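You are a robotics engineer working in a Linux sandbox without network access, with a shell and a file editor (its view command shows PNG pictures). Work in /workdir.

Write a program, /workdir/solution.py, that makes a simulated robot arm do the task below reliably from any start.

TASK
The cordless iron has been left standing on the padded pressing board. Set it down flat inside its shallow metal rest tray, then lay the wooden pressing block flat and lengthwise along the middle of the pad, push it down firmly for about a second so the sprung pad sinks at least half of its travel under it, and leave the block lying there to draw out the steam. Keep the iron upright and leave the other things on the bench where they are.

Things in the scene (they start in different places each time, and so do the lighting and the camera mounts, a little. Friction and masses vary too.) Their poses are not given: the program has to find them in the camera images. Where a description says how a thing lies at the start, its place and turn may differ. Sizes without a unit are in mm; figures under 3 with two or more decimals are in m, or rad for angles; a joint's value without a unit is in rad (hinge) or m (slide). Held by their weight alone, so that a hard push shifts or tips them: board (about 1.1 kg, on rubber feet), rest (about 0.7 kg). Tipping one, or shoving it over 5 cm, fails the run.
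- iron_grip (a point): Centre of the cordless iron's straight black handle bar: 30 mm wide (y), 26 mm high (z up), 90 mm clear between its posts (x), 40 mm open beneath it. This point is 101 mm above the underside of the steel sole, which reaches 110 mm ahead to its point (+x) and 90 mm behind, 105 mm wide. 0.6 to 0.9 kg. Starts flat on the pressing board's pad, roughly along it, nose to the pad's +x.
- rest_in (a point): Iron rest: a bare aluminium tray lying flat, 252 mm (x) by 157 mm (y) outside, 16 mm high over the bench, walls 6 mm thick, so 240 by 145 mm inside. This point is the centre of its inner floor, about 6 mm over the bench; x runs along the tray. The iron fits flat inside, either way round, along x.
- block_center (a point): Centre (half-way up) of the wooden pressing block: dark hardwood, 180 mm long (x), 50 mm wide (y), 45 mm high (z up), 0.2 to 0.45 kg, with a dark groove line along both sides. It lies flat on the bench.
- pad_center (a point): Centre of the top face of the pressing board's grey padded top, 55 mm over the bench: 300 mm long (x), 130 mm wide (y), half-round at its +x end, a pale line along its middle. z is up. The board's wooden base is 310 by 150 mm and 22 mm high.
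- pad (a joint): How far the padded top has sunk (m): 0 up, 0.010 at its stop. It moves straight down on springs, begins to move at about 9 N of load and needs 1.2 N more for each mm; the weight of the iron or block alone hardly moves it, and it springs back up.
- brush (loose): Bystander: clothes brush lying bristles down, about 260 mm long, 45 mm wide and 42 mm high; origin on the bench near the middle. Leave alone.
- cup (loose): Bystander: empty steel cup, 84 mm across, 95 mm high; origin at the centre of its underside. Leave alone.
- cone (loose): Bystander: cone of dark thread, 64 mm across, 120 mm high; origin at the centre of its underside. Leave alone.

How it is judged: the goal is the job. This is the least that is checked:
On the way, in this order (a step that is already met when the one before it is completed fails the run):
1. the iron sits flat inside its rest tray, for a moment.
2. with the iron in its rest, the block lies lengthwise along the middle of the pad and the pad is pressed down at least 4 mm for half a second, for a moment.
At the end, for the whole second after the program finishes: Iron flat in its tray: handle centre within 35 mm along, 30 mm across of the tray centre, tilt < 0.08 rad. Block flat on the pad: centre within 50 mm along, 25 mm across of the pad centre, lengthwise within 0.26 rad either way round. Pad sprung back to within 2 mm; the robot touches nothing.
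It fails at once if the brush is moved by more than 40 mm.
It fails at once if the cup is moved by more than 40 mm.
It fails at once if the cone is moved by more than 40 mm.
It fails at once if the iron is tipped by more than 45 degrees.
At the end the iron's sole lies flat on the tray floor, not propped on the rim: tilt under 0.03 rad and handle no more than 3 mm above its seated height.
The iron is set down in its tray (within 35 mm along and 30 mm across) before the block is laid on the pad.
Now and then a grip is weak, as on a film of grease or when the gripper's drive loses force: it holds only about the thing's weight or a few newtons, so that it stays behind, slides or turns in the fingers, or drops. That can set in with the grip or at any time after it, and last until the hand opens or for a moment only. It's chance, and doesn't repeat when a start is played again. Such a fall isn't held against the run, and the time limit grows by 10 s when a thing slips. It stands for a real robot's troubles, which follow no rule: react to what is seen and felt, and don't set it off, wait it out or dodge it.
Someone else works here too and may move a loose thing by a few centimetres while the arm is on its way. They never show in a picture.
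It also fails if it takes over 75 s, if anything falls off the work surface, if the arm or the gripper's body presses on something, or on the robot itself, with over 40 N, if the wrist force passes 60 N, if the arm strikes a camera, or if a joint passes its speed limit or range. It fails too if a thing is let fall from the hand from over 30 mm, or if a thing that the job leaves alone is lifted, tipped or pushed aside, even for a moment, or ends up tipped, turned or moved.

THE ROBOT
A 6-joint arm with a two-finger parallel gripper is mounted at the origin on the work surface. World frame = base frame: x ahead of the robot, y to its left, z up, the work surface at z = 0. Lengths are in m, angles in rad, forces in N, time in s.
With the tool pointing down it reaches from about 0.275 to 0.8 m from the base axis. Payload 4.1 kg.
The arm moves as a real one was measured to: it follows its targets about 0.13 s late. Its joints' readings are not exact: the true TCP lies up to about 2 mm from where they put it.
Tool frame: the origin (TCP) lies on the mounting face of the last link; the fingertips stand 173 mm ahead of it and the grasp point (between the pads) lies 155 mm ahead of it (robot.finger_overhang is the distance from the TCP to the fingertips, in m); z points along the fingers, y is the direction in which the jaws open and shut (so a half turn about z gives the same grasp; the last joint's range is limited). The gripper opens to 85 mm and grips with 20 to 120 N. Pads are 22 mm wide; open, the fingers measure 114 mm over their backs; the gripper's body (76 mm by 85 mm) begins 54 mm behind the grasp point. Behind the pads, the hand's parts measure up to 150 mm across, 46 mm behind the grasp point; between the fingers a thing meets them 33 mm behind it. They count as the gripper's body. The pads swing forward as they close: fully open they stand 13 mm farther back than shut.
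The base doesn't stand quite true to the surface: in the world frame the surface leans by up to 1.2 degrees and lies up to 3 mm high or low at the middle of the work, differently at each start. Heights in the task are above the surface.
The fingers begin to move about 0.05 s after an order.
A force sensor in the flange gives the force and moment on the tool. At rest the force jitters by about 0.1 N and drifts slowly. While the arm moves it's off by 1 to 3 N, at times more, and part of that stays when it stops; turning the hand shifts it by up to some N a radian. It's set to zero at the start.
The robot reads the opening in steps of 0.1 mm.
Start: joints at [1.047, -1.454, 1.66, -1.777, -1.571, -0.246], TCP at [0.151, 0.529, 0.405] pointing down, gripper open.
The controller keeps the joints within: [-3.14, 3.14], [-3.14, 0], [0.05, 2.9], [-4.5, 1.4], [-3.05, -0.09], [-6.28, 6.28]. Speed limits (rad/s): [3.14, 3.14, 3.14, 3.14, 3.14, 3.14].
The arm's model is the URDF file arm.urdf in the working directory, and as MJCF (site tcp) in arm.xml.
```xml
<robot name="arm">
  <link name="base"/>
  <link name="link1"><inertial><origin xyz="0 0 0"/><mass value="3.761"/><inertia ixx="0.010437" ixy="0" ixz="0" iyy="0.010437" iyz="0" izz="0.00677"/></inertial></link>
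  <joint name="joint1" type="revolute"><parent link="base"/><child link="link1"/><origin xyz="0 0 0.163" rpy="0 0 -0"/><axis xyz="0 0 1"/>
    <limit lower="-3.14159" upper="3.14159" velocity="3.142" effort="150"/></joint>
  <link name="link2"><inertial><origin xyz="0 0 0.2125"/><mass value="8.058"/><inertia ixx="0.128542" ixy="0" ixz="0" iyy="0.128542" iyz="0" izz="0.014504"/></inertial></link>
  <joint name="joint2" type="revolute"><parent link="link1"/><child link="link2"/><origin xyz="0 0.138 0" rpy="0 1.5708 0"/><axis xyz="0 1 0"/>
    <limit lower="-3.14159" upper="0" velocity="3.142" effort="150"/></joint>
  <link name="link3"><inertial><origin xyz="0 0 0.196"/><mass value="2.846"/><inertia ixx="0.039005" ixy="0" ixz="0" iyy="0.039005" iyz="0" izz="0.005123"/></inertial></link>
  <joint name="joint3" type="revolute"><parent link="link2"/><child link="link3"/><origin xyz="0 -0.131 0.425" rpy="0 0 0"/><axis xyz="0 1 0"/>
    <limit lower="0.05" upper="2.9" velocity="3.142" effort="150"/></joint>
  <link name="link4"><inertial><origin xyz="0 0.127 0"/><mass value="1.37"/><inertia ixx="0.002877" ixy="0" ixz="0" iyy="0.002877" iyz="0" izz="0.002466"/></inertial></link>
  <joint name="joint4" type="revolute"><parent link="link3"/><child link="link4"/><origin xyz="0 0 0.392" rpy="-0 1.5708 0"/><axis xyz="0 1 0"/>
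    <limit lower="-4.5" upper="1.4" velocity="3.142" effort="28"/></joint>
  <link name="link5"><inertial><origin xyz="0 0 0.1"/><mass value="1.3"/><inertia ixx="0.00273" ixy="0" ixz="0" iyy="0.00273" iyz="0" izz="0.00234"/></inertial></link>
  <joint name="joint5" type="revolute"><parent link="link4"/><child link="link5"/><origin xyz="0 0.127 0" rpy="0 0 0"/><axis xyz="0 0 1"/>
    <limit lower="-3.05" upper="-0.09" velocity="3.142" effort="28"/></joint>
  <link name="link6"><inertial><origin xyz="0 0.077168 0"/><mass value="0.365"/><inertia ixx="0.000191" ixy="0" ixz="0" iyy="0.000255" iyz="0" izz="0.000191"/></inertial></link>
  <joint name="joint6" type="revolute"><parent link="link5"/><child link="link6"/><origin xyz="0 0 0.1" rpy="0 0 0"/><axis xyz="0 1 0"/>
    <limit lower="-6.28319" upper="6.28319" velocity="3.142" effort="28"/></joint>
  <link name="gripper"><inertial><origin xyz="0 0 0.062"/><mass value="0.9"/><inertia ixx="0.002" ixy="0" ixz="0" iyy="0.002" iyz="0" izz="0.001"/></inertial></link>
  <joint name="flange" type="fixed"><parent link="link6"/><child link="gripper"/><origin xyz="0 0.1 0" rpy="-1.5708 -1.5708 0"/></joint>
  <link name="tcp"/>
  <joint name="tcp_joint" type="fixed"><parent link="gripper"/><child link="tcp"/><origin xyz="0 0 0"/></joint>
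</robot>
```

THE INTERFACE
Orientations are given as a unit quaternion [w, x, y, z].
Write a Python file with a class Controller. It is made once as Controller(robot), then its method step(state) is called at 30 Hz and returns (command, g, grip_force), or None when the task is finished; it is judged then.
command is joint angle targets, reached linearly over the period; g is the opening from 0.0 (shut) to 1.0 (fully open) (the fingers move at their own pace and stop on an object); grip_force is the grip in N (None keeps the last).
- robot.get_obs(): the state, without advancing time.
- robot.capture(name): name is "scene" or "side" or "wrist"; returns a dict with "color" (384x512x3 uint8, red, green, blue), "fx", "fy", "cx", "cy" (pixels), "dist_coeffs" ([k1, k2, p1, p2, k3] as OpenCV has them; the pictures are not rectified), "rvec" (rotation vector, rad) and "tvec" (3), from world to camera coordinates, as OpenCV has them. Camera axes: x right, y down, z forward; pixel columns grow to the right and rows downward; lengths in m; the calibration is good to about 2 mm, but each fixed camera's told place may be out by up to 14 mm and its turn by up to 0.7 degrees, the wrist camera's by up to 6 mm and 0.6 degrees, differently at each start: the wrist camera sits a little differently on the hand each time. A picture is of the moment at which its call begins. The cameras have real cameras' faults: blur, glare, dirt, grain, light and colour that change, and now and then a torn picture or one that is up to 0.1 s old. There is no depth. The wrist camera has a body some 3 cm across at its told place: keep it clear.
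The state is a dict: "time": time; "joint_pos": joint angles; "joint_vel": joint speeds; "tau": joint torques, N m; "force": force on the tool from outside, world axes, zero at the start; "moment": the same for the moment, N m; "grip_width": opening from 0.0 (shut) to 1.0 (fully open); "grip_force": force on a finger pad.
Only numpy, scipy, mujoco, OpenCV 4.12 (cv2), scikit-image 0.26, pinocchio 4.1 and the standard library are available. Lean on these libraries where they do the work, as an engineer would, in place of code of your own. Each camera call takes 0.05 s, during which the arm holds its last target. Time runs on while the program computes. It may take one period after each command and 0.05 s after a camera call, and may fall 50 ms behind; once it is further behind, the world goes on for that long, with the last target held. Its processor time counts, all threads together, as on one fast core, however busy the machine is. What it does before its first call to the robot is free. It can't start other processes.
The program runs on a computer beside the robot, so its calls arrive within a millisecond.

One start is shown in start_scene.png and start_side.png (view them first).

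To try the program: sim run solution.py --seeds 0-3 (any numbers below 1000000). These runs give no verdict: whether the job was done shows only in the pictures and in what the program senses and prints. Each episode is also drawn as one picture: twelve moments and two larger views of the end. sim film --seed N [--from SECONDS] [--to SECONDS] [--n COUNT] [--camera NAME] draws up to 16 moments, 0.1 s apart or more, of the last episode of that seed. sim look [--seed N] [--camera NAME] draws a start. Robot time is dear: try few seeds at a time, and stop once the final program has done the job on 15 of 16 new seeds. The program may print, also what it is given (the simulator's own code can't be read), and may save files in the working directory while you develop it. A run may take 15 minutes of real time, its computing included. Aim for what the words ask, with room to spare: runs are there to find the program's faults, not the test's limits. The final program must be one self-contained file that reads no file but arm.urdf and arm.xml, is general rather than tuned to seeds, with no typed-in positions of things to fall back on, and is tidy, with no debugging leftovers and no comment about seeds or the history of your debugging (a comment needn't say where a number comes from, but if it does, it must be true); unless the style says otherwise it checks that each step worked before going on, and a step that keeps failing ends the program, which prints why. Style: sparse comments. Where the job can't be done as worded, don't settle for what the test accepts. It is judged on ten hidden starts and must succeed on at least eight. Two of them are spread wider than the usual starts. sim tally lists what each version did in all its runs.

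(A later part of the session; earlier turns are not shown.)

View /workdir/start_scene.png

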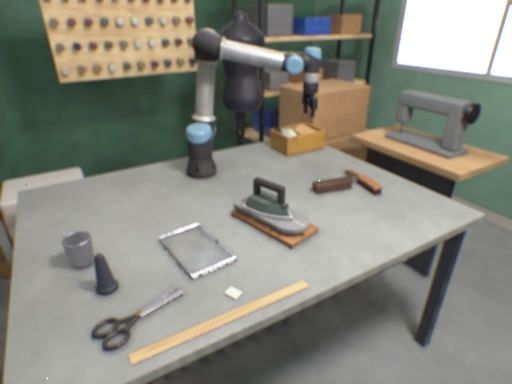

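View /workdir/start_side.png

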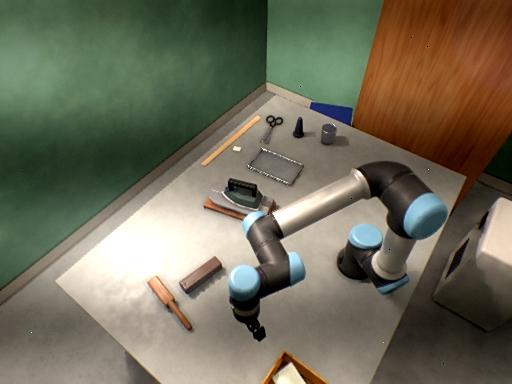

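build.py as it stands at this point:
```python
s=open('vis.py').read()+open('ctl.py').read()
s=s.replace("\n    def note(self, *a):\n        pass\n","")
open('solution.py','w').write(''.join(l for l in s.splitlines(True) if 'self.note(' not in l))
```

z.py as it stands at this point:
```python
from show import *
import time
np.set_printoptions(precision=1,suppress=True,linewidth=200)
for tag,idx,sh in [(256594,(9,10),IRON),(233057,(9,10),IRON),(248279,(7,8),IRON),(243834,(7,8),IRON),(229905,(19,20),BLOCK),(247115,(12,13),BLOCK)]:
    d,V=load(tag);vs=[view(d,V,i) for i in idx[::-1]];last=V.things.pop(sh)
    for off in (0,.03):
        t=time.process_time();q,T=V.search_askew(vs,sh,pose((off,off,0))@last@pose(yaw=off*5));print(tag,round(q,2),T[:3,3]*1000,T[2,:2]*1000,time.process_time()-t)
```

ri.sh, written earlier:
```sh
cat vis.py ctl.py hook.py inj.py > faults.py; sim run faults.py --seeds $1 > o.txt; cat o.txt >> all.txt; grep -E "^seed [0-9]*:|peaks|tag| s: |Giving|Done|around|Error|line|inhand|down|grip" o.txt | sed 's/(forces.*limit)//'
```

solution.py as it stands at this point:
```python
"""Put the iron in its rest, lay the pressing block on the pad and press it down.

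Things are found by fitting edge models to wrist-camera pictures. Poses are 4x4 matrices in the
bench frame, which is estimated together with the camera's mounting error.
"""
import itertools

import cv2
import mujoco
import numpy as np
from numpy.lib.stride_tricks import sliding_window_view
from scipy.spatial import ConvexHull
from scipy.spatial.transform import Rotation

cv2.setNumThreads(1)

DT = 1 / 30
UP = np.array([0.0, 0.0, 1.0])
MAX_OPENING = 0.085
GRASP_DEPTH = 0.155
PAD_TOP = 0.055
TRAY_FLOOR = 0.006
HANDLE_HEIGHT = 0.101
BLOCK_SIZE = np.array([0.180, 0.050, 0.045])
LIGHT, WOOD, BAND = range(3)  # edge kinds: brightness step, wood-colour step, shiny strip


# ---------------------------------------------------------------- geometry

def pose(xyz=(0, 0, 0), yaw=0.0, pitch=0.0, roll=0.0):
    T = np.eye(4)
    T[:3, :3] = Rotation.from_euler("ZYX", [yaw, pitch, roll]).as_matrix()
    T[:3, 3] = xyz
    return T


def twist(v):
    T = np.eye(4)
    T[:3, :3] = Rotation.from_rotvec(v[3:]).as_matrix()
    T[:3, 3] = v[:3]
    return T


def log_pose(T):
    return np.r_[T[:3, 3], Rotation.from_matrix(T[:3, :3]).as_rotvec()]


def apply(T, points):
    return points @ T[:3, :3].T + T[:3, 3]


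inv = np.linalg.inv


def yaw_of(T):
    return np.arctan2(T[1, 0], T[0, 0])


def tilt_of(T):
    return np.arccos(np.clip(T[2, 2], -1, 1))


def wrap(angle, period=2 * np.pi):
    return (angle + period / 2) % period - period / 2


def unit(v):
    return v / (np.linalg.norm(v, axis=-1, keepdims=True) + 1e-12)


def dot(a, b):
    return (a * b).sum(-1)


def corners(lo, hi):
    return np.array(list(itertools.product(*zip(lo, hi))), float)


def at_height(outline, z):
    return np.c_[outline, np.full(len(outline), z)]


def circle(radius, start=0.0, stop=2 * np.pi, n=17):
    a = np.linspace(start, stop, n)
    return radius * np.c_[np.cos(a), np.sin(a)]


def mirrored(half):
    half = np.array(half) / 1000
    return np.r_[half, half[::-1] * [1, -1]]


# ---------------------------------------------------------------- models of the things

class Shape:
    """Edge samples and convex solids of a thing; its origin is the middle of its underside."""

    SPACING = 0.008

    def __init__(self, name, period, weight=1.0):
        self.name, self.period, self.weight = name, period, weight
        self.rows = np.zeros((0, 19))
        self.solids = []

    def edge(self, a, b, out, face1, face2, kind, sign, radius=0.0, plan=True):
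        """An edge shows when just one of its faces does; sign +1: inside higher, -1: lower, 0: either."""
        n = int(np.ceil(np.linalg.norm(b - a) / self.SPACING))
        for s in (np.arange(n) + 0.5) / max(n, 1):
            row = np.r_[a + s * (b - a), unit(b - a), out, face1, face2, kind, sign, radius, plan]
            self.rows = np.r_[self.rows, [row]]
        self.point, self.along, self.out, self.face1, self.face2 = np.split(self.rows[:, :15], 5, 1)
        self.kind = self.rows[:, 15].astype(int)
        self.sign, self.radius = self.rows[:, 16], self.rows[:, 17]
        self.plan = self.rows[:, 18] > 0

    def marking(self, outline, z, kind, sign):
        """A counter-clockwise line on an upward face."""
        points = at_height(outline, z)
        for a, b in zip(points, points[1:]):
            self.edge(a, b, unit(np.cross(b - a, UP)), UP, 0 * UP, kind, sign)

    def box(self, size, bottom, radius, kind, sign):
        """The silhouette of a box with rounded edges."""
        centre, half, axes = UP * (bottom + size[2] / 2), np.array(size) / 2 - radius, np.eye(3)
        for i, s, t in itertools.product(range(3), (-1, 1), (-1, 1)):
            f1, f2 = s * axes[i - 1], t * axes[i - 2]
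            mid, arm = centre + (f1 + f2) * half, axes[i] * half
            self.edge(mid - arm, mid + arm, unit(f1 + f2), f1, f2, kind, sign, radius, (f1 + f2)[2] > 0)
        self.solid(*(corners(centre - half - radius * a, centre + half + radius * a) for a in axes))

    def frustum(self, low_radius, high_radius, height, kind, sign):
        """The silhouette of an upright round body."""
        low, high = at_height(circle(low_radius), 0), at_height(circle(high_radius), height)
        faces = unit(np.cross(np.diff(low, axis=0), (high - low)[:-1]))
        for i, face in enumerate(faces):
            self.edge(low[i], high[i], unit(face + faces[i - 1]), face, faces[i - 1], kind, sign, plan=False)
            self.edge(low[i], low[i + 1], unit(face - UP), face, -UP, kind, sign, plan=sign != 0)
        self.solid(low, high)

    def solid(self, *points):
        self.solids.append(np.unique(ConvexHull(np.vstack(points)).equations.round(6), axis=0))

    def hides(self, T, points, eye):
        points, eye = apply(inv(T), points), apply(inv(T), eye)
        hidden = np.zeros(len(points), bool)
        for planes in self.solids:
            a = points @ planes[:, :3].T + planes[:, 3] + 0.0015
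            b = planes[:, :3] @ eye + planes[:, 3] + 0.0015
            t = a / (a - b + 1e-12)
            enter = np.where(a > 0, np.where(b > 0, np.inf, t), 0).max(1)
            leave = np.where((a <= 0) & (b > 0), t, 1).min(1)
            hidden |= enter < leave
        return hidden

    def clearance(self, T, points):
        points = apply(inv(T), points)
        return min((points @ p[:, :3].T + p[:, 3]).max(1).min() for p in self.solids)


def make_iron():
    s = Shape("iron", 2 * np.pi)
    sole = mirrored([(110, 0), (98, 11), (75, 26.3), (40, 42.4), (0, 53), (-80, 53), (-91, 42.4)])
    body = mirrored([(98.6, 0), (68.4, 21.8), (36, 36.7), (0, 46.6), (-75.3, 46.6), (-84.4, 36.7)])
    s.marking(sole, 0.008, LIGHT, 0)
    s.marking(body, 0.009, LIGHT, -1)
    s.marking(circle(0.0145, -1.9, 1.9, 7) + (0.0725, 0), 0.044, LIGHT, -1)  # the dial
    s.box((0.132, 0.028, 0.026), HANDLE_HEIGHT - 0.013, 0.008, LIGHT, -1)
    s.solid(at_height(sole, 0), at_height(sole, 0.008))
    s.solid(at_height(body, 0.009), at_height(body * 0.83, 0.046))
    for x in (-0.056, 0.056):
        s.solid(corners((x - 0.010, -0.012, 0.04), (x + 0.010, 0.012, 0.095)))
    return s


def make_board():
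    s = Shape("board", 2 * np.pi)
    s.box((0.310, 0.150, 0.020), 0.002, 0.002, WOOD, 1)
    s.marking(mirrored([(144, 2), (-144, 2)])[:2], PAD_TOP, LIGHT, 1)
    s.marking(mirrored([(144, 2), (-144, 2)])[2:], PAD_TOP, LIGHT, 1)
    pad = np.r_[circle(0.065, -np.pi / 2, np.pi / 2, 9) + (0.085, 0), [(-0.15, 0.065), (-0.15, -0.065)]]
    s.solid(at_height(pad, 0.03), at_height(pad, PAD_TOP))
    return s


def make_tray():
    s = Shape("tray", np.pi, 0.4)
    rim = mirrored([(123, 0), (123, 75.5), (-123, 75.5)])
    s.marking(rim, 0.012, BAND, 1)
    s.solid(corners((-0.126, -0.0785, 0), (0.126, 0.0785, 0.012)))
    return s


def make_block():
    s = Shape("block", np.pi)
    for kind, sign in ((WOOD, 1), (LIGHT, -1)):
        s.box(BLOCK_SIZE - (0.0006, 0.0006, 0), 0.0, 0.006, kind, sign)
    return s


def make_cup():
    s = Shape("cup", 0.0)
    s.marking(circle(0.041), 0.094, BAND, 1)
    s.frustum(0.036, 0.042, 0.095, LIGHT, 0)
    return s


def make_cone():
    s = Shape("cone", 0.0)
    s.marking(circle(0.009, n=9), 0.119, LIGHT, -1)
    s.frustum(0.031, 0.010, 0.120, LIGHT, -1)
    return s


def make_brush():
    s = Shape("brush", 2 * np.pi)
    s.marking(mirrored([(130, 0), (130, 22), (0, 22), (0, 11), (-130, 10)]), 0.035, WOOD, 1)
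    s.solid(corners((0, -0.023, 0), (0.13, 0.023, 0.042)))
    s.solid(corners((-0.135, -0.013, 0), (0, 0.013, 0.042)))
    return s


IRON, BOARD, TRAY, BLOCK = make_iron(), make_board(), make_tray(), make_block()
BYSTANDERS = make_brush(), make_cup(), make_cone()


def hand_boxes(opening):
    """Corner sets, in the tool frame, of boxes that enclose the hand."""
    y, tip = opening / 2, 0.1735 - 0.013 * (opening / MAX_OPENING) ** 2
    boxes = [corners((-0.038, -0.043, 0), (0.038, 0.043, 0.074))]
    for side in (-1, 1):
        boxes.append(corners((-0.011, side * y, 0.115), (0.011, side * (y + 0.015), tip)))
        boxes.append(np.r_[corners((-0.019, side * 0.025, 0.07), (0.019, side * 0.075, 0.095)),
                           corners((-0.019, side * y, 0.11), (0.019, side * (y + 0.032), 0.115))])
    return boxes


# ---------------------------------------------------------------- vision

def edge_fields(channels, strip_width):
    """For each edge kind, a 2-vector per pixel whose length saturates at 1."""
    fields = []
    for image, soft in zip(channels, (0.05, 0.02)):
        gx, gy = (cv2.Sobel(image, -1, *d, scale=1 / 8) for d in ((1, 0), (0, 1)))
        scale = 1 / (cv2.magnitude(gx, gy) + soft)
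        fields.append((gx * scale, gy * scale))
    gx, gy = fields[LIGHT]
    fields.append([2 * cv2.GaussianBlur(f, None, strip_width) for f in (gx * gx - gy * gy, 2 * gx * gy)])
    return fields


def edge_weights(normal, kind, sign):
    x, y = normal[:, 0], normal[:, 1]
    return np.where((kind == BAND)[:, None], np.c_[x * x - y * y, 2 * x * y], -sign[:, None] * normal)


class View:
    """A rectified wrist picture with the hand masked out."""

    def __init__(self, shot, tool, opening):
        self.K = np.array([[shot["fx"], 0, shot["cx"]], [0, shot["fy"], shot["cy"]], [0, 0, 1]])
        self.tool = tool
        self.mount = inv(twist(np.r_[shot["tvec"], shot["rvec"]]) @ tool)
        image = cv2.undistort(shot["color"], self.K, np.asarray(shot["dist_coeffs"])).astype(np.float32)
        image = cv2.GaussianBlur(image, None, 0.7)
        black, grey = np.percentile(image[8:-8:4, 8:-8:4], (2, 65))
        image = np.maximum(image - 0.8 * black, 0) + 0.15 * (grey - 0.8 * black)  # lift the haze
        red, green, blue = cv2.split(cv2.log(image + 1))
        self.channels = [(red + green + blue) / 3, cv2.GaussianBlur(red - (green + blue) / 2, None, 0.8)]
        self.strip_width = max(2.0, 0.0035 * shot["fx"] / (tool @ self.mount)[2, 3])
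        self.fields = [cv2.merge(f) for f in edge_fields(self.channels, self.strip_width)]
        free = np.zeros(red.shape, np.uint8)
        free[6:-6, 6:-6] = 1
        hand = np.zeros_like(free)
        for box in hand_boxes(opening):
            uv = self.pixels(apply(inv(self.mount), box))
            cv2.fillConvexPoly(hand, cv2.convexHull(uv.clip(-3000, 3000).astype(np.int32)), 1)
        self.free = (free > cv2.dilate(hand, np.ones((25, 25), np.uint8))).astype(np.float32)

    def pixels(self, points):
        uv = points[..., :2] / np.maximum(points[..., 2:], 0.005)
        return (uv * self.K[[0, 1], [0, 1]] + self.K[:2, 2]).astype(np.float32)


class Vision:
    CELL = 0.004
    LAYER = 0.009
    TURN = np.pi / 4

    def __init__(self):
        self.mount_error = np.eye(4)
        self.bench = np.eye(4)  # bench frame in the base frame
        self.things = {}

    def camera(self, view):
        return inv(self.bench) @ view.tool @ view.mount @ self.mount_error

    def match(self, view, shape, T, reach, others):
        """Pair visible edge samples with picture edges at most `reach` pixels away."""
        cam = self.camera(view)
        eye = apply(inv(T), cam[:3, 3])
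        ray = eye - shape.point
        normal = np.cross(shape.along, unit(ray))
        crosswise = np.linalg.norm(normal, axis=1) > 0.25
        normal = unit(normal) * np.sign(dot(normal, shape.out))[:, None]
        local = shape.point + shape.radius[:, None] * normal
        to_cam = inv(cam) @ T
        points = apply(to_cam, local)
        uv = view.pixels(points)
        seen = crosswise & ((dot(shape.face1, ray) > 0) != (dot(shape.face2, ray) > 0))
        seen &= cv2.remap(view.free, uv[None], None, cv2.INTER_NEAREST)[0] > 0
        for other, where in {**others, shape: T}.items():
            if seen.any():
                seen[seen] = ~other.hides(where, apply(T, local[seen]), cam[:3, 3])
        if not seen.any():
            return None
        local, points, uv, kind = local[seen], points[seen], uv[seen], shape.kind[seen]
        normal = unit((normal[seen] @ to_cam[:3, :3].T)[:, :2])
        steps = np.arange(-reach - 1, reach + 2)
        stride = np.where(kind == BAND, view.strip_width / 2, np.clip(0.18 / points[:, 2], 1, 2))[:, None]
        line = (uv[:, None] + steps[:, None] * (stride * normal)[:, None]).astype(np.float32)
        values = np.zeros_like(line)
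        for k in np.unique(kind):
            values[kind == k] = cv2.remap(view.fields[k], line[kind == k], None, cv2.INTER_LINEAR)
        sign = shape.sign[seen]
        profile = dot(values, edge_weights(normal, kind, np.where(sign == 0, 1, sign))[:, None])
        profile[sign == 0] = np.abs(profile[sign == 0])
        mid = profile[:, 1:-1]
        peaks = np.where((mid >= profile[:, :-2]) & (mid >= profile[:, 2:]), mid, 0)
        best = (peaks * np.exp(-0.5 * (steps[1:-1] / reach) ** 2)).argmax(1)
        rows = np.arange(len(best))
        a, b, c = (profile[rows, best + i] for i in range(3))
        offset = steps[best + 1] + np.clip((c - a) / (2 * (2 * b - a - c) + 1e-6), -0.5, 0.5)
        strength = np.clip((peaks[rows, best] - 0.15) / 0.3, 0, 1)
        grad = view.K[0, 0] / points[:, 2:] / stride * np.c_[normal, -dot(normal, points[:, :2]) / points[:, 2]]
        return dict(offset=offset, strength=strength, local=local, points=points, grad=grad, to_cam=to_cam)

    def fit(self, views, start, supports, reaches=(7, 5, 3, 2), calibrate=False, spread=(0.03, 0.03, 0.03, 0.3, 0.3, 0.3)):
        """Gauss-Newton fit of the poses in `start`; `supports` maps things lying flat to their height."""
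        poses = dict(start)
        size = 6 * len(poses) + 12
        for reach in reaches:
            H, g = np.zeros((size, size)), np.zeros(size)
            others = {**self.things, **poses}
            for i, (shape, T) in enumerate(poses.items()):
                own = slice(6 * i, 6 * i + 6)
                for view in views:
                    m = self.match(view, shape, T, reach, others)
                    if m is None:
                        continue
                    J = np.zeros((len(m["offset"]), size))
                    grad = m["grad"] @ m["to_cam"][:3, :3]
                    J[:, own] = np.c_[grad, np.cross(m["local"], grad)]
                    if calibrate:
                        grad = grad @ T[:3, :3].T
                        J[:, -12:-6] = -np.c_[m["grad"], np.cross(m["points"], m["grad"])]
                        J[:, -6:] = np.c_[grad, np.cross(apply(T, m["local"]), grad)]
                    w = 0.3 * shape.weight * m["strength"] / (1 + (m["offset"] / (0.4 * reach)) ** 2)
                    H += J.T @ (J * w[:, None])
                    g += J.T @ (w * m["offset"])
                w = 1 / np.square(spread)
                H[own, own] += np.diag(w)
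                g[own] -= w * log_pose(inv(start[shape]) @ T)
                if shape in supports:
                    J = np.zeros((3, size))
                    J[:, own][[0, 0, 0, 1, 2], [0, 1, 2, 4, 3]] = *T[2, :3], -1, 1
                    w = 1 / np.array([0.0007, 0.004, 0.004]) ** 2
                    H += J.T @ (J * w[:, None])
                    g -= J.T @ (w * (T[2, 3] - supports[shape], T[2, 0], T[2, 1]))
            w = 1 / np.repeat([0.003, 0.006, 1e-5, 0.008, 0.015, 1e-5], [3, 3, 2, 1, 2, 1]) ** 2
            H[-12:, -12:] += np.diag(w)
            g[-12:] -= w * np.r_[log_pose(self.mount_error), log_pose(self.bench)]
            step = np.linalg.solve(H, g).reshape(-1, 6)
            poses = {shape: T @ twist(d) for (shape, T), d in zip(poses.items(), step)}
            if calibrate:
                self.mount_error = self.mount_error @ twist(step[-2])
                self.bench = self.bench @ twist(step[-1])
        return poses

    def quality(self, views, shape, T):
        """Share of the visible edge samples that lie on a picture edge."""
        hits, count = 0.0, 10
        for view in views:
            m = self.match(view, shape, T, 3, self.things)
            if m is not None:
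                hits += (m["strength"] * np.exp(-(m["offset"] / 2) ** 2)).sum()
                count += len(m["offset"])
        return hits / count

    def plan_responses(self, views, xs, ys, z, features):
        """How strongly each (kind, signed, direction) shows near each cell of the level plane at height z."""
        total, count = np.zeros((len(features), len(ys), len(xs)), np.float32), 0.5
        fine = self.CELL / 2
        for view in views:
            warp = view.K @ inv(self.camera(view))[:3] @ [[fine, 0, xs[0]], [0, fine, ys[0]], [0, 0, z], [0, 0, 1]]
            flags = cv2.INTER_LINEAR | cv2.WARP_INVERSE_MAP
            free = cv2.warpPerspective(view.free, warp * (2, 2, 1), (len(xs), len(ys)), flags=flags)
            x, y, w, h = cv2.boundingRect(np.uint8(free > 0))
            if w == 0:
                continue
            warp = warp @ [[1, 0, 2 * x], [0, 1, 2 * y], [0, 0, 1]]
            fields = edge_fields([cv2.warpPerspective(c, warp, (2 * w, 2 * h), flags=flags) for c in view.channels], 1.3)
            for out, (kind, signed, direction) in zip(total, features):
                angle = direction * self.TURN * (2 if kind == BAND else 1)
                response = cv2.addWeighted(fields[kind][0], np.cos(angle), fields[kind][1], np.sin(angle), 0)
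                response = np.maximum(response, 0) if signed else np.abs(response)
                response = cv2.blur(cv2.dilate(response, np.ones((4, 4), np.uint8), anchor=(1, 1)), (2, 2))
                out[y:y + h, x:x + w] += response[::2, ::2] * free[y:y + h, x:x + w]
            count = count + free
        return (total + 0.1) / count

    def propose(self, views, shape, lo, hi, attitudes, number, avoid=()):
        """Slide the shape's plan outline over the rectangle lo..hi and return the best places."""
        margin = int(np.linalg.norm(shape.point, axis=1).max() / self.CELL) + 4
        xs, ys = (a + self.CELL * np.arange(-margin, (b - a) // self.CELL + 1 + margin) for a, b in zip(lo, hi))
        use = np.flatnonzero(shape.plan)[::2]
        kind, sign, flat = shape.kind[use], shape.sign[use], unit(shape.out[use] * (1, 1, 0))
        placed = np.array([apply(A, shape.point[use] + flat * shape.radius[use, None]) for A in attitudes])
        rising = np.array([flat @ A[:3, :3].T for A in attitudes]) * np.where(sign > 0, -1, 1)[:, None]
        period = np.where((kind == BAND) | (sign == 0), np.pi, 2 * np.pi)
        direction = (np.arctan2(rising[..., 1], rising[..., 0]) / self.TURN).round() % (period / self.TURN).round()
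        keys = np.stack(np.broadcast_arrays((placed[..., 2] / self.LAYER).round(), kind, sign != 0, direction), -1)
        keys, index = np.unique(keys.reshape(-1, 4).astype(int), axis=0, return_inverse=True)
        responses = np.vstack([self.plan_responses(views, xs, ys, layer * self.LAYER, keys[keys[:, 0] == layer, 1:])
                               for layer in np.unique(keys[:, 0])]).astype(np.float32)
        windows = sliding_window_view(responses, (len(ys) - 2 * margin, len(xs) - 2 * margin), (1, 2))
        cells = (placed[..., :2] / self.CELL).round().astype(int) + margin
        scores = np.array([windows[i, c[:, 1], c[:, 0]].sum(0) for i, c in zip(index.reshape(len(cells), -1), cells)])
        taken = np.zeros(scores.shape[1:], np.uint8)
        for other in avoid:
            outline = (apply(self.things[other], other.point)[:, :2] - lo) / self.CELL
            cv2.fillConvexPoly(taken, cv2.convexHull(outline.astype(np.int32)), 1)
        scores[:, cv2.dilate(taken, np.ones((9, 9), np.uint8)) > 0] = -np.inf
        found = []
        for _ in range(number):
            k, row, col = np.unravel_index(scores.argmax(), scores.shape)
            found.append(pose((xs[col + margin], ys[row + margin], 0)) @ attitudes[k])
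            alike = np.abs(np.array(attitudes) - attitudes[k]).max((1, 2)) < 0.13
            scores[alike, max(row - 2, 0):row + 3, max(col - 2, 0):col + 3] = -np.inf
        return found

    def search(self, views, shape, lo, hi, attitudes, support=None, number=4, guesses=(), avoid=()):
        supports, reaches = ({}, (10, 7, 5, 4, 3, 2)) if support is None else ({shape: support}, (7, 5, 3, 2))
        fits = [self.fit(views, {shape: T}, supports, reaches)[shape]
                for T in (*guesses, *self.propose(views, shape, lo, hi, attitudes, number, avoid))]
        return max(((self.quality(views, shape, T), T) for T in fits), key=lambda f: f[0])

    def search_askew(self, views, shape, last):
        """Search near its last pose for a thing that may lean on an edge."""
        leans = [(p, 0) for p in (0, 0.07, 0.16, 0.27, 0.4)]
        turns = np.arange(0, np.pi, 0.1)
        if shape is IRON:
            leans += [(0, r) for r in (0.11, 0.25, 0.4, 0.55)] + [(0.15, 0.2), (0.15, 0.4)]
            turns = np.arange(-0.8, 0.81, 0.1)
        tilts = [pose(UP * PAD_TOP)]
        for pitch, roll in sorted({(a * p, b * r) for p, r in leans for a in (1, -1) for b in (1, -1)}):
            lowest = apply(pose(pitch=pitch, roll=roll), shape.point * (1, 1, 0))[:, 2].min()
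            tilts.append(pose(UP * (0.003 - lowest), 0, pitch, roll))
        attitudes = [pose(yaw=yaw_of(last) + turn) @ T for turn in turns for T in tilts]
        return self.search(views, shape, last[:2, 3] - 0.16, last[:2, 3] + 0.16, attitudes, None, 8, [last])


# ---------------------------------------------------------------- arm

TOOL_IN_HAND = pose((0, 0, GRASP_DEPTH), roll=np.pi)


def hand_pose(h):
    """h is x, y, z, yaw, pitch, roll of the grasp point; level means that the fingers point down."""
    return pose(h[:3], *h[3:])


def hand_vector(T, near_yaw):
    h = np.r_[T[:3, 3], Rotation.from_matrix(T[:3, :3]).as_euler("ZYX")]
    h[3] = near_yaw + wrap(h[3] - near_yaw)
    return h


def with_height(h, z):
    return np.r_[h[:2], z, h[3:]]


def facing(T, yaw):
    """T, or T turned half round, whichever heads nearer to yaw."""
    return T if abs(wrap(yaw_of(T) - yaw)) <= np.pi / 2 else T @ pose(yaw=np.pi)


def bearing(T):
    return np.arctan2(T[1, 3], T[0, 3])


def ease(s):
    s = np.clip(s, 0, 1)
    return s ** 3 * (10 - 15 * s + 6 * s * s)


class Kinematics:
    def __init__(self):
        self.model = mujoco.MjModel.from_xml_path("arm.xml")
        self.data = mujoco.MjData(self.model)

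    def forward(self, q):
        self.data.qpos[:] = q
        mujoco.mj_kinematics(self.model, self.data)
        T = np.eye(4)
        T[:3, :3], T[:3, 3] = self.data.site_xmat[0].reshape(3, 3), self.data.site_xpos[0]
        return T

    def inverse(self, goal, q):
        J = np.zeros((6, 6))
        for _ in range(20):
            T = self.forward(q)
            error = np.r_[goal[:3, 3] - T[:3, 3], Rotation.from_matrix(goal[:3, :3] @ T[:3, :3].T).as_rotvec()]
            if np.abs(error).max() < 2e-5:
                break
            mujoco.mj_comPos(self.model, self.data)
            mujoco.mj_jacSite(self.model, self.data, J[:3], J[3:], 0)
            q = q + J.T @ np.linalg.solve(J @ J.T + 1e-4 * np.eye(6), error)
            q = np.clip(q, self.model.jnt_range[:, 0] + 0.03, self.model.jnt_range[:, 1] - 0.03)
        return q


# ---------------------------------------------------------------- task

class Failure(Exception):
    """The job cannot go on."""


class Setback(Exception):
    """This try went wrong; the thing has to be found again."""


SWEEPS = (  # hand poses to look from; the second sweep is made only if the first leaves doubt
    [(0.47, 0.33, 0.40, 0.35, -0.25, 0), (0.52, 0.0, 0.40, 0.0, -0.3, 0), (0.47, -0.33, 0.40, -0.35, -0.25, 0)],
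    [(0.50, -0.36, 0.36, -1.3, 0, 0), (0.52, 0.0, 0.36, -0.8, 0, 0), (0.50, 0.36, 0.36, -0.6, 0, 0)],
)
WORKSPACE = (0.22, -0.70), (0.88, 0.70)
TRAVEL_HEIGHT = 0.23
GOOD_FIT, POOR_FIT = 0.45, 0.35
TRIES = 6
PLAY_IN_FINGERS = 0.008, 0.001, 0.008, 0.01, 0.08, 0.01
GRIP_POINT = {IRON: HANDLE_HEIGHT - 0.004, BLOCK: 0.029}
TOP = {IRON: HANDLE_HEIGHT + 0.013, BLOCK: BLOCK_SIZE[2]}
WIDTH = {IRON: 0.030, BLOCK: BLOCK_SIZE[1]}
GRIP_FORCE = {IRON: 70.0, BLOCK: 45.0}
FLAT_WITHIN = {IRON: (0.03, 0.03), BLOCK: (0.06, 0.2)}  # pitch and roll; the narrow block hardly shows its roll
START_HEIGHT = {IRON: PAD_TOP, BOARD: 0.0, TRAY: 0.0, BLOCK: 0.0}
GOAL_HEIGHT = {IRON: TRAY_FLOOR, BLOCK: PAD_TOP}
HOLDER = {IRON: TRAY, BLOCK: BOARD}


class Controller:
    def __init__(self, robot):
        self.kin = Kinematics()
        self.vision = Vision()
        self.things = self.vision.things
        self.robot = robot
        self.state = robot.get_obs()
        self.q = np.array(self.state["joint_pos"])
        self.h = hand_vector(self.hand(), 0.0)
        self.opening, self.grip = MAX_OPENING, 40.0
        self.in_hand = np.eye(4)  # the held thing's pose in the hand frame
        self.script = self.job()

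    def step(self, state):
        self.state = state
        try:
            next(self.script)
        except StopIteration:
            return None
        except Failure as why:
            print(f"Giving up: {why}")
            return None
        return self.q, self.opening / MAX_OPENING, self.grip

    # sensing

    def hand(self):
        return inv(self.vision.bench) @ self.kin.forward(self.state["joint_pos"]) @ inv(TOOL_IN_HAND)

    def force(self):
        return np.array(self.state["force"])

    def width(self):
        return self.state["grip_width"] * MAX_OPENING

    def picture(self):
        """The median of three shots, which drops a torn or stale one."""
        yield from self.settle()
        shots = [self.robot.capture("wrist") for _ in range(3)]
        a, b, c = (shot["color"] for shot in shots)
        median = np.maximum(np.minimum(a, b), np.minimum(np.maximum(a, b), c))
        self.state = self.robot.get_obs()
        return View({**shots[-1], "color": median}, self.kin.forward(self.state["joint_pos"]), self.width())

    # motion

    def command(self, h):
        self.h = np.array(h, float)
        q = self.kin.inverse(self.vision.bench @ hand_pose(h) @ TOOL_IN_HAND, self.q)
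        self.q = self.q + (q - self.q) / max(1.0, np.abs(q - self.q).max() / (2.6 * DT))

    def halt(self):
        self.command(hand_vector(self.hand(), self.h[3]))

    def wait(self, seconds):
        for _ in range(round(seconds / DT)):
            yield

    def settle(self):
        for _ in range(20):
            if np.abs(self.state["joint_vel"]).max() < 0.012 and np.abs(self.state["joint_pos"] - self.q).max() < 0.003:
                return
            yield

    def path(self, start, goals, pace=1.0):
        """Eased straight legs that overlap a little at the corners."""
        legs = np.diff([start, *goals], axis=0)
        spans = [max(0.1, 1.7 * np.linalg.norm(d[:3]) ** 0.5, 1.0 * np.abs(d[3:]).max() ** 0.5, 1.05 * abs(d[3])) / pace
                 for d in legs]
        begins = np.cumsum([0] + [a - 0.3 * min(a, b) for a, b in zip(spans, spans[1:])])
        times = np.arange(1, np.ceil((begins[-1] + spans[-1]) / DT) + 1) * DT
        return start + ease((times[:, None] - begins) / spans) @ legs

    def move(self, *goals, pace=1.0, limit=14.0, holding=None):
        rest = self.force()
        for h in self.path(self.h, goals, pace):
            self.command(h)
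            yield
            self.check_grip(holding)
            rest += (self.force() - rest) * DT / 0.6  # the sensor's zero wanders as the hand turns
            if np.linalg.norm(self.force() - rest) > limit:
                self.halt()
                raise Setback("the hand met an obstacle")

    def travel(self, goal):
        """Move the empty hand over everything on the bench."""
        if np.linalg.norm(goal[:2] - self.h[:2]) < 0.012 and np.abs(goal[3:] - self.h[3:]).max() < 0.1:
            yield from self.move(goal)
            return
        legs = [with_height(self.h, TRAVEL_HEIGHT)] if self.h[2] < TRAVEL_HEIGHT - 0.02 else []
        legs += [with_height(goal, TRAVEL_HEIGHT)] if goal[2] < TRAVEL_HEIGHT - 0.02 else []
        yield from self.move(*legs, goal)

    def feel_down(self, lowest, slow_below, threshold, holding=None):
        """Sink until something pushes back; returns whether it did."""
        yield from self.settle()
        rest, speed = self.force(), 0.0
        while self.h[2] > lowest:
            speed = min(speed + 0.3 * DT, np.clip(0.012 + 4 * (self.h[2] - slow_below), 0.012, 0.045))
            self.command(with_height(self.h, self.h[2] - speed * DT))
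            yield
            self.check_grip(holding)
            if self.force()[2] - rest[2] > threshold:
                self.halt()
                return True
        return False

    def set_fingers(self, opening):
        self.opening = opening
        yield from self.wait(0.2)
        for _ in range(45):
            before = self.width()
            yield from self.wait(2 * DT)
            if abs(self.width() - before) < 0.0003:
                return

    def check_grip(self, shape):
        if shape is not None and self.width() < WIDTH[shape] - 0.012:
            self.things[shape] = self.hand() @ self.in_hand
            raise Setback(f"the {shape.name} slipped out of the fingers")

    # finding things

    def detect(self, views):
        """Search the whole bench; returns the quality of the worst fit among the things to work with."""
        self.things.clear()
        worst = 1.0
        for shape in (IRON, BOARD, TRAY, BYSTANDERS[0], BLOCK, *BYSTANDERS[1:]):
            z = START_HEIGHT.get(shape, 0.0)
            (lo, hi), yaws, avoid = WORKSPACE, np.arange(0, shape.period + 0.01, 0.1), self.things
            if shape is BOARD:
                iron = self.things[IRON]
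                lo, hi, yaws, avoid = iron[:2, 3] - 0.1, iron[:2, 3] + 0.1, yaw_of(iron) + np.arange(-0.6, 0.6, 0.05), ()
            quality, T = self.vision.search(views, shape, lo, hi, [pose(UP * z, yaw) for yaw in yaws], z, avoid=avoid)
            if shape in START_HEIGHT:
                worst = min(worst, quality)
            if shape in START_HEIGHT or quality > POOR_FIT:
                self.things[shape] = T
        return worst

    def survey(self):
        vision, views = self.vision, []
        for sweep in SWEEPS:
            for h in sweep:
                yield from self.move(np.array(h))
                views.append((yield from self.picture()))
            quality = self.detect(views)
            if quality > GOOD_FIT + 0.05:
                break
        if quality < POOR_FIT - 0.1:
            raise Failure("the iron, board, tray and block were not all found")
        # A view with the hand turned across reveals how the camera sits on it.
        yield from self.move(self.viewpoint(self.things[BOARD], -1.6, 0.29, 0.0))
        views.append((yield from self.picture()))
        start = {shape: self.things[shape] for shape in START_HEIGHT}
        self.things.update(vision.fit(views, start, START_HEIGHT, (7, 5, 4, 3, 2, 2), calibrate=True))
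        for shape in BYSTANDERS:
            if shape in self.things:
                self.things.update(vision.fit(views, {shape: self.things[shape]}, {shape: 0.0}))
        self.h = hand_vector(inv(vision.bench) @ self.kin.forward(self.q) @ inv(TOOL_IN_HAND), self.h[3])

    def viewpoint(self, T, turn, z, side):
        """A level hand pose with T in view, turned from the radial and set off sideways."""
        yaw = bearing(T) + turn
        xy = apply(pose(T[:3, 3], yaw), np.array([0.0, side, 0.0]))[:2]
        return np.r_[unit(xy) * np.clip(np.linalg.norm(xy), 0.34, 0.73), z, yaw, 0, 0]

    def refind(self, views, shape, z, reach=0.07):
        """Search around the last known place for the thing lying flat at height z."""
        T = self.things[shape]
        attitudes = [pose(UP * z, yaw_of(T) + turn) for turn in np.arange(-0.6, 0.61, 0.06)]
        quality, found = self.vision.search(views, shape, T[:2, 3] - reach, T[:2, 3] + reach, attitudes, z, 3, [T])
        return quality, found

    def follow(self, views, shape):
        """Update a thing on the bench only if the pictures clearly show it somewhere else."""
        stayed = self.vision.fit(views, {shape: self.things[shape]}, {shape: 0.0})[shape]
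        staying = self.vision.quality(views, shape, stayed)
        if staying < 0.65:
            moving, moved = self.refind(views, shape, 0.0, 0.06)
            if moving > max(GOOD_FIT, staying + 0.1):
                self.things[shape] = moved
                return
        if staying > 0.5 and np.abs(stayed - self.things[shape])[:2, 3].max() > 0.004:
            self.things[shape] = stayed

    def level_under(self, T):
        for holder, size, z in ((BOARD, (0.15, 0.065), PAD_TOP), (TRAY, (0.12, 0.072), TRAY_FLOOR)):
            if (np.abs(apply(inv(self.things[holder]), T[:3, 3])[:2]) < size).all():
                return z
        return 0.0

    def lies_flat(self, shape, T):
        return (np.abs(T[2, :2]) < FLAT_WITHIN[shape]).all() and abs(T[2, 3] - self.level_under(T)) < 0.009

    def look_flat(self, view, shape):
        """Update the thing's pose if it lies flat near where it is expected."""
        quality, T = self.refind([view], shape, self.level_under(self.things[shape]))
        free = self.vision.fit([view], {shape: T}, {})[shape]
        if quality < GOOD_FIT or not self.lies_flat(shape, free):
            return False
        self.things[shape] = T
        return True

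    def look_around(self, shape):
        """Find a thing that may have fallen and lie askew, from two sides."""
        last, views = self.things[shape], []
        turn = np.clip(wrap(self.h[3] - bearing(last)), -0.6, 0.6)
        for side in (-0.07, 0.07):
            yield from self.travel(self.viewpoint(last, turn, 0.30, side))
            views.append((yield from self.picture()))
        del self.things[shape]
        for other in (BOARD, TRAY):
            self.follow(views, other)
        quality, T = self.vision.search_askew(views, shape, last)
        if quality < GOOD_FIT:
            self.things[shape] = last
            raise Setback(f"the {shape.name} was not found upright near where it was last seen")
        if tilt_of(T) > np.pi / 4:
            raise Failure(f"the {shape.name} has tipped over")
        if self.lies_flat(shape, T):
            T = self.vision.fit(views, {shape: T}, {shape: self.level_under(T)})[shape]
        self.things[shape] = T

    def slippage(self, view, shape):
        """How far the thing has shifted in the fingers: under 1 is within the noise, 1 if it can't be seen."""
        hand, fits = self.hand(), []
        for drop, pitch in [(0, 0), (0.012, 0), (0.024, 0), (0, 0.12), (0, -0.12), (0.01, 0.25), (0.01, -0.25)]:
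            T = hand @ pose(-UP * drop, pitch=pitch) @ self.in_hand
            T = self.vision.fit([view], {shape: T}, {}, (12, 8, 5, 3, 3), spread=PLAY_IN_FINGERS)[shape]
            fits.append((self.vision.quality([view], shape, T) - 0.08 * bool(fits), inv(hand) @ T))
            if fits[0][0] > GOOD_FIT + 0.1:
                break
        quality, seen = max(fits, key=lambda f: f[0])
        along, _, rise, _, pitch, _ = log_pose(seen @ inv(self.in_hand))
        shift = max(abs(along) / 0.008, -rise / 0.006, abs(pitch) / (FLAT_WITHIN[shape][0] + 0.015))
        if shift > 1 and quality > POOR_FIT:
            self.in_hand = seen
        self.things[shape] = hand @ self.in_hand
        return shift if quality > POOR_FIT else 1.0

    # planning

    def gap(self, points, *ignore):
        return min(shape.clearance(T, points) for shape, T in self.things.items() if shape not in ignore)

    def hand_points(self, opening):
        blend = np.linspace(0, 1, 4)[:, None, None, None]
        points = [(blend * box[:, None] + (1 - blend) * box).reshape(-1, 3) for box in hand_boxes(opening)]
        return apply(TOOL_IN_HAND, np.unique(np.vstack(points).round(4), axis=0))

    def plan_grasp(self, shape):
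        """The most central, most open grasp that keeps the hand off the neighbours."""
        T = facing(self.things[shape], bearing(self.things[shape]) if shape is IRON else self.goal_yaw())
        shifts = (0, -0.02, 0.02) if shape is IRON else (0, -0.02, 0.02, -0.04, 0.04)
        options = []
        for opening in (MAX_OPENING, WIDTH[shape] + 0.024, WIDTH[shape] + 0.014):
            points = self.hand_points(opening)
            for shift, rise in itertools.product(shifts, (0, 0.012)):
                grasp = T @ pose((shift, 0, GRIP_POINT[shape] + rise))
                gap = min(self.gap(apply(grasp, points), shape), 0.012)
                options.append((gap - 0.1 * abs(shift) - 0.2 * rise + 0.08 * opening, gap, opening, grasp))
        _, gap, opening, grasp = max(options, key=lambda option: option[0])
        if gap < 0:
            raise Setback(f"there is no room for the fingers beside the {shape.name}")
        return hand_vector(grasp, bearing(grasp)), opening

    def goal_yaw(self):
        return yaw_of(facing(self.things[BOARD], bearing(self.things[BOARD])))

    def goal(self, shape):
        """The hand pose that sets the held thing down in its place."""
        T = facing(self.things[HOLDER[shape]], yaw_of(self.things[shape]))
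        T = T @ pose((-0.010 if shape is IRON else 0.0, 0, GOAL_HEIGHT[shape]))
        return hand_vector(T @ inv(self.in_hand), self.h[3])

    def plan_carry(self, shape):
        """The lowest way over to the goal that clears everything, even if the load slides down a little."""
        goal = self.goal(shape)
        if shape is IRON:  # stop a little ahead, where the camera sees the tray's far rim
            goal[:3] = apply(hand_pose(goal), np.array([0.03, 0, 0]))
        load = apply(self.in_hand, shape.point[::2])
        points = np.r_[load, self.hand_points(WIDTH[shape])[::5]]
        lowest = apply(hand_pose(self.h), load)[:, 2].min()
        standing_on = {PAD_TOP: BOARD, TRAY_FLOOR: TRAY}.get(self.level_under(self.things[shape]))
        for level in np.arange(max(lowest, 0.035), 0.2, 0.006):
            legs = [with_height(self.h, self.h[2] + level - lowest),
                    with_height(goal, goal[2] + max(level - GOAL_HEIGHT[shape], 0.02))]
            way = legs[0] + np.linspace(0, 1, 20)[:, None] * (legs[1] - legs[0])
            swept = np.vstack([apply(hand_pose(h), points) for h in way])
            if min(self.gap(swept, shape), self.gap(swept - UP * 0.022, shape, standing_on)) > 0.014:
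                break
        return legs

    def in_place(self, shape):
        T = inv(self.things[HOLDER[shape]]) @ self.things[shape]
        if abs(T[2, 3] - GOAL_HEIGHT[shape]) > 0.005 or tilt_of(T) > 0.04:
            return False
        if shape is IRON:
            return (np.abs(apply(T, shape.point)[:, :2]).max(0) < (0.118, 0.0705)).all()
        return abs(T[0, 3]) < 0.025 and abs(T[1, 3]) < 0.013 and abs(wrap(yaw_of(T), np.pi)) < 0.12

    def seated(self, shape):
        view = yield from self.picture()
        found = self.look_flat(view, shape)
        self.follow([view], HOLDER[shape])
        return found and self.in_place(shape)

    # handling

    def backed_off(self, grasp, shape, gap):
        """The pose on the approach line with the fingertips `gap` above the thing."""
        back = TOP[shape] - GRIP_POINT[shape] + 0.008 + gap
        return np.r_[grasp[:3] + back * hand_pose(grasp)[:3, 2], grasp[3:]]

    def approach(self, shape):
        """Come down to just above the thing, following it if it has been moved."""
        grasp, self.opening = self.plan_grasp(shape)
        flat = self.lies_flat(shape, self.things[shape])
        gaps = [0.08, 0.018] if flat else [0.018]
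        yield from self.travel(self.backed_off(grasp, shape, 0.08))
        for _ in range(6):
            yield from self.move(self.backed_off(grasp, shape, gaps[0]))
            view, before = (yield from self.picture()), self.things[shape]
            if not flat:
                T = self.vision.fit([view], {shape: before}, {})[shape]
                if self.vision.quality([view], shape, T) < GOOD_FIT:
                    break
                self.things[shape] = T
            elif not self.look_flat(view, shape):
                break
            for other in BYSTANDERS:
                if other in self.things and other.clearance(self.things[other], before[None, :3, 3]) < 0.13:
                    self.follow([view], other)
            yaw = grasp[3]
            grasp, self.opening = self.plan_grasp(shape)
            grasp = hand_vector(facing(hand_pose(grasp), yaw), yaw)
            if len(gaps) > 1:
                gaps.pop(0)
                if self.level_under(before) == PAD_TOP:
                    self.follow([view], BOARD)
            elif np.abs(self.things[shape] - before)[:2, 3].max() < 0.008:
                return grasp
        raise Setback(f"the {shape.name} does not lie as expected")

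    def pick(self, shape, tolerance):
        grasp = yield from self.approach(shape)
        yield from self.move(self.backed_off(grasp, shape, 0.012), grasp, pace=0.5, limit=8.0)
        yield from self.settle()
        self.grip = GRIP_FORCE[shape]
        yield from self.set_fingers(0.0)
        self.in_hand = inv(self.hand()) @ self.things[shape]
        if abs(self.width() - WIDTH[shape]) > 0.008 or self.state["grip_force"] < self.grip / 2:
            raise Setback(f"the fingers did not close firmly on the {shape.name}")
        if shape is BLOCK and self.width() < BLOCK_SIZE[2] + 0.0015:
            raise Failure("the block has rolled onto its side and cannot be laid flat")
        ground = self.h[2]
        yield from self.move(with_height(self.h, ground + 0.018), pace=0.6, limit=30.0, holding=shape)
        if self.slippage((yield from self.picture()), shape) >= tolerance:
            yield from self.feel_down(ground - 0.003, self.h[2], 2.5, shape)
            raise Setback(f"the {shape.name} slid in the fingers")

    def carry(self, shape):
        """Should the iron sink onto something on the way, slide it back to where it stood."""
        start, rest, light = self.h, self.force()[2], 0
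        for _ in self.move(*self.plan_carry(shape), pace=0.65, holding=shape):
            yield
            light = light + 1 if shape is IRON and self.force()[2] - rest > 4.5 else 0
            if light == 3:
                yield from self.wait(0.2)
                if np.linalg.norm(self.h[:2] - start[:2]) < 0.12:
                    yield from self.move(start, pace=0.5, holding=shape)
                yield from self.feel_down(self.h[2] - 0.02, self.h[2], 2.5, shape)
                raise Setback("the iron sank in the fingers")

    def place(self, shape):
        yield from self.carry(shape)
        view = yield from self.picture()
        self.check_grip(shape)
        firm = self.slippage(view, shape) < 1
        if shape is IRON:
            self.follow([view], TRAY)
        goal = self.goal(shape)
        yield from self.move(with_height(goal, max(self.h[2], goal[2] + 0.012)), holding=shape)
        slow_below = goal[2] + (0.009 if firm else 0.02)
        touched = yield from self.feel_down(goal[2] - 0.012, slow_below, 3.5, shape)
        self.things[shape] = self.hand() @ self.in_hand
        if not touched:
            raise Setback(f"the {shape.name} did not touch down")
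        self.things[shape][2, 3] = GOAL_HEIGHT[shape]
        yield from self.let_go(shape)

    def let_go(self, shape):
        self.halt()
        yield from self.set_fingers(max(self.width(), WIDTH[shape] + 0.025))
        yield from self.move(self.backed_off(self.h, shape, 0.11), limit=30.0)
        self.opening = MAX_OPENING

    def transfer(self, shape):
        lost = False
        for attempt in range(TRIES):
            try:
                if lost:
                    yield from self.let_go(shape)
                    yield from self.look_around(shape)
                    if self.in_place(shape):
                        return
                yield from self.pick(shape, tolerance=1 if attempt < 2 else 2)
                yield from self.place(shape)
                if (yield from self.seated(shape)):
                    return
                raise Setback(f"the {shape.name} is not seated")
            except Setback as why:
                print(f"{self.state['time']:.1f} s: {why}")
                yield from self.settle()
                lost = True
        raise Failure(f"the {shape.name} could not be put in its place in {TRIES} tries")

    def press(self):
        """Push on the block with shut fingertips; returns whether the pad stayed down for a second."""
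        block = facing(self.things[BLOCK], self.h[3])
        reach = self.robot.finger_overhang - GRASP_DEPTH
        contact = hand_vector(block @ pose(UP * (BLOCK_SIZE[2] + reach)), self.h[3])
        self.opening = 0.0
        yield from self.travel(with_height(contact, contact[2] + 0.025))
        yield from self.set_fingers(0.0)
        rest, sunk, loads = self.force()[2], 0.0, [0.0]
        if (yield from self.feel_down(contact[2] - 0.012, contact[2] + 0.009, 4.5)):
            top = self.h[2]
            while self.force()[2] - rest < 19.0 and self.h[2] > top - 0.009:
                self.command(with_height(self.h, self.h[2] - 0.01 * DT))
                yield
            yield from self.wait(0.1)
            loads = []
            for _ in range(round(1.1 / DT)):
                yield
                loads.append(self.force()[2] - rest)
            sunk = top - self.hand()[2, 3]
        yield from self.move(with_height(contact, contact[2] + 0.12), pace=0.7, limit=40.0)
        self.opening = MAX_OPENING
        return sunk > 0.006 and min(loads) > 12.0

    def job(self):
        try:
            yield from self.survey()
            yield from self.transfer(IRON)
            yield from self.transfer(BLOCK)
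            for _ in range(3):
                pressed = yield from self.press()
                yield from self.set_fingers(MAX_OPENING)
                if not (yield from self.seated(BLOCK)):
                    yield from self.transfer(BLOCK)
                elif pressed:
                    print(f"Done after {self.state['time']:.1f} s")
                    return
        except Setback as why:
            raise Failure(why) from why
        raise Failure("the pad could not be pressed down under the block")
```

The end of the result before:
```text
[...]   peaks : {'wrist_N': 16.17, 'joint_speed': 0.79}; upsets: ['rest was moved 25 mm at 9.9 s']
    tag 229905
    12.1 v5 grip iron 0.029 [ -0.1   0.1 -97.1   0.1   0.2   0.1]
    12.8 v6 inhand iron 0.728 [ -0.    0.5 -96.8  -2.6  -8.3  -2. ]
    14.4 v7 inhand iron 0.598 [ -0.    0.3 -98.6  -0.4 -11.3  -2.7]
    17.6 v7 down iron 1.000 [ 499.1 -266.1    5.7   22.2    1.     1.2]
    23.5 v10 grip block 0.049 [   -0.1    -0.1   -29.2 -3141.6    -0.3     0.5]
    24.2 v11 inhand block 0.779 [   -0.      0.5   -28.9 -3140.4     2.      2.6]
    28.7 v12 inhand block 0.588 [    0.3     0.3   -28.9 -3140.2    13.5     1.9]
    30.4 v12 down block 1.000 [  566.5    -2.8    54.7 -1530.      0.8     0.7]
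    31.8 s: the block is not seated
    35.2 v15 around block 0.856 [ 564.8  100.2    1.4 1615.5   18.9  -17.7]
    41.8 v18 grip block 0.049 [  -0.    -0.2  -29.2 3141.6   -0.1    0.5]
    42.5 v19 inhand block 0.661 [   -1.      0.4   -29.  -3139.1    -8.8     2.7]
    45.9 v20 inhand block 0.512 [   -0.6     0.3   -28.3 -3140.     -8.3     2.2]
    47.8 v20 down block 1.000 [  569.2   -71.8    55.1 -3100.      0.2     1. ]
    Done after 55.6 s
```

```bash
cd /workdir; python - <<'E'
def rep(s,a,b):
    assert a in s,a
    return s.replace(a,b)
s=open('ctl.py').read()
s=rep(s,"""            q = q + J.T @ np.linalg.solve(J @ J.T + 1e-4 * np.eye(6), error)
""","""            step = J.T @ np.linalg.solve(J @ J.T + 1e-4 * np.eye(6), error)
            q = q + step / max(1.0, np.abs(step).max() / 0.4)
""")
s=rep(s,"for _ in range(20):\n            T = self.forward","for _ in range(30):\n            T = self.forward")
s=rep(s,"""    def halt(self):""","""    def reachable(self, h):
        goal = self.vision.bench @ hand_pose(h) @ TOOL_IN_HAND
        q = self.kin.inverse(goal, self.q)
        return np.abs(self.kin.forward(q) - goal).max() < 0.001 and q[2] > 0.15

    def halt(self):""")
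s=rep(s,"""        rest = self.force()
        for h in self.path""","""        if not all(self.reachable(h) for h in goals):
            raise Setback("the place is out of the arm's reach")
        rest = self.force()
        for h in self.path""")
a=s.index("        options = []\n        for opening");b=s.index("    def goal_yaw")
s=s[:a]+'''        pitches = (0.0,) if self.lies_flat(shape, T) else (0.0, np.arctan2(T[2, 0], T[2, 2]))
        options = []
        for opening in (MAX_OPENING, WIDTH[shape] + 0.024, WIDTH[shape] + 0.014):
            points = self.hand_points(opening)
            for shift, rise, pitch in itertools.product(shifts, (0, 0.012), pitches):
                grasp = T @ pose((shift, 0, GRIP_POINT[shape] + rise), pitch=pitch)
                gap = min(self.gap(apply(grasp, points), shape), 0.012)
                merit = gap - 0.1 * abs(shift) - 0.2 * rise - 0.01 * abs(pitch) + 0.08 * opening
                if gap > 0:
                    options.append((merit, hand_vector(grasp, bearing(grasp)), opening))
        for _, grasp, opening in sorted(options, key=lambda option: -option[0]):
            if self.reachable(with_height(self.backed_off(grasp, shape, 0.08), TRAVEL_HEIGHT)):
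                return grasp, opening
        raise Setback(f"there is no clear grasp on the {shape.name} within reach")

'''+s[b:]
s=rep(s,"""        yield from self.move(self.backed_off(self.h, shape, 0.11), limit=30.0)
""","""        if self.h[2] < TRAVEL_HEIGHT:
            away = self.backed_off(self.h, shape, 0.11)
            yield from self.move(away if self.reachable(away) else self.backed_off(self.h, shape, 0.02), limit=30.0)
""")
s=rep(s,"""        quality, found = self.vision.search(views, shape, T[:2, 3] - reach, T[:2, 3] + reach, attitudes, z, 3, [T])
        self.note("refind", shape, quality, found)
        return quality, found
""","""        return self.vision.search(views, shape, T[:2, 3] - reach, T[:2, 3] + reach, attitudes, z, 3, [T])
""")
s=rep(s,"""                lo, hi, yaws, avoid = iron[:2, 3] - 0.1, iron[:2, 3] + 0.1, yaw_of(iron) + np.arange(-0.6, 0.6, 0.05), ()
""","""                lo, hi = iron[:2, 3] - 0.1, iron[:2, 3] + 0.1
                yaws, avoid = yaw_of(iron) + np.arange(-0.6, 0.6, 0.05), ()
""")
s=rep(s,"1.0 * np.abs(d[3:])","np.abs(d[3:])")
s=rep(s,"        self.in_hand = np.eye(4)","        self.in_hand = np.eye(4)")
s=rep(s,"PLAY_IN_FINGERS = 0.008, 0.001, 0.008, 0.01, 0.08, 0.01","PLAY_IN_FINGERS = 0.008, 0.001, 0.008, 0.01, 0.08, 0.01  # x, y, z, roll, pitch, yaw")
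s=rep(s,'''            if quality > GOOD_FIT + 0.05:
                break
        if quality < POOR_FIT - 0.1:''','''            if quality > GOOD_FIT + 0.05:
                break
        if quality < POOR_FIT:''')
s=rep(s,"""        except Setback as why:
            raise Failure(why) from why
""","""        except Setback as why:
            raise Failure(why) from why
""")
open('ctl.py','w').write(s)
s=open('vis.py').read()
s=rep(s,"""            fields = edge_fields([cv2.warpPerspective(c, warp, (2 * w, 2 * h), flags=flags) for c in view.channels], 1.3)
""","""            channels = [cv2.warpPerspective(c, warp, (2 * w, 2 * h), flags=flags) for c in view.channels]
            fields = edge_fields(channels, 1.3)
""")
s=rep(s,"""    def fit(self, views, start, supports, reaches=(7, 5, 3, 2), calibrate=False, spread=(0.03, 0.03, 0.03, 0.3, 0.3, 0.3)):""","""    def fit(self, views, start, supports, reaches=(7, 5, 3, 2), calibrate=False, spread=(0.03,) * 3 + (0.3,) * 3):""")
s=rep(s,'at most `reach` pixels away','at most `reach` steps away')
s=rep(s,"""            w = 1 / np.repeat([0.003""","""            # The last twelve unknowns are the camera's mounting error and the bench's lean and height.
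            w = 1 / np.repeat([0.003""")
open('vis.py','w').write(s)
E
python build.py; awk 'length>120{print FILENAME": "FNR" "length}' solution.py
cat > z.py <<'E'
from solution import *
class R:
    finger_overhang=.1734
    def get_obs(s): return dict(joint_pos=np.array([1.047,-1.454,1.66,-1.777,-1.571,-.246]))
c=Controller(R());bad=[]
for start in [(.47,-.33,.4,-.35,-.25,0),(.5,0,.29,-1.6,0,0),(.4,.45,.24,2.2,0,0),(.75,-.2,.24,-1.5,0,0),(.3,0,.1,1.5,0,0)]:
    for _ in range(100): c.command(np.array(start))
    for r in (.29,.4,.6,.8):
      for b in (-.9,0,.9):
        for z in (.03,.23,.29):
          for y in (-1.9,0,1.9):
            if not c.reachable(np.array([r*np.cos(b),r*np.sin(b),z,b+y,0,0])): bad.append((start[3],r,b,z,y))
print(len(bad),bad[:40])
E
python z.py; sh ri.sh 2
```

```text
0 []
seed 2: ran (50.34 s, 2.34 s of it while the program computed)
  peaks : {'wrist_N': 16.79, 'joint_speed': 0.81}; upsets: ['rest was moved 19 mm at 13.2 s']
    tag 233057
    11.7 v5 grip iron 0.029 [ -0.1   0.1 -97.2   0.1   0.4   0. ]
    12.4 v6 inhand iron 0.709 [ -0.1   1.  -97.4  -1.5  -4.9  -4.1]
    14.0 v7 inhand iron 0.586 [ -0.6   0.5 -94.2   4.1   6.4  -1.9]
    17.0 v7 down iron 1.000 [ 515.9 -242.4    5.7 -269.6    1.4    0.6]
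    23.0 v10 grip block 0.049 [  -0.    -0.1  -29.2 3141.6   -0.1    0.4]
    23.7 v11 inhand block 0.753 [   -0.      0.7   -27.8 -3138.1   -10.8     3.3]
    26.4 v12 inhand block 0.719 [    0.4     0.7   -28.8 -3138.5     6.      3.1]
    28.2 v12 down block 1.000 [ 741.7  -71.6   53.  2938.6   -0.3    0.7]
    29.6 s: the block is not seated
    32.5 v15 around block 0.682 [ 783.3  -85.3   30.7 -252.5  376.5 -136. ]
    36.3 v16 grip block 0.050 [-10.2  -0.  -27.6  -0.  353.9  -0. ]
    37.0 v17 inhand block 0.749 [-10.2   0.7 -24.7   1.4 370.8  -1.7]
    39.1 v18 inhand block 0.765 [-10.1   0.7 -25.    1.2 372.3  -1.6]
    40.9 v18 down block 1.000 [ 585.   -39.4   53.9 -203.    -0.1   -0.8]
    Done after 49.0 s
```

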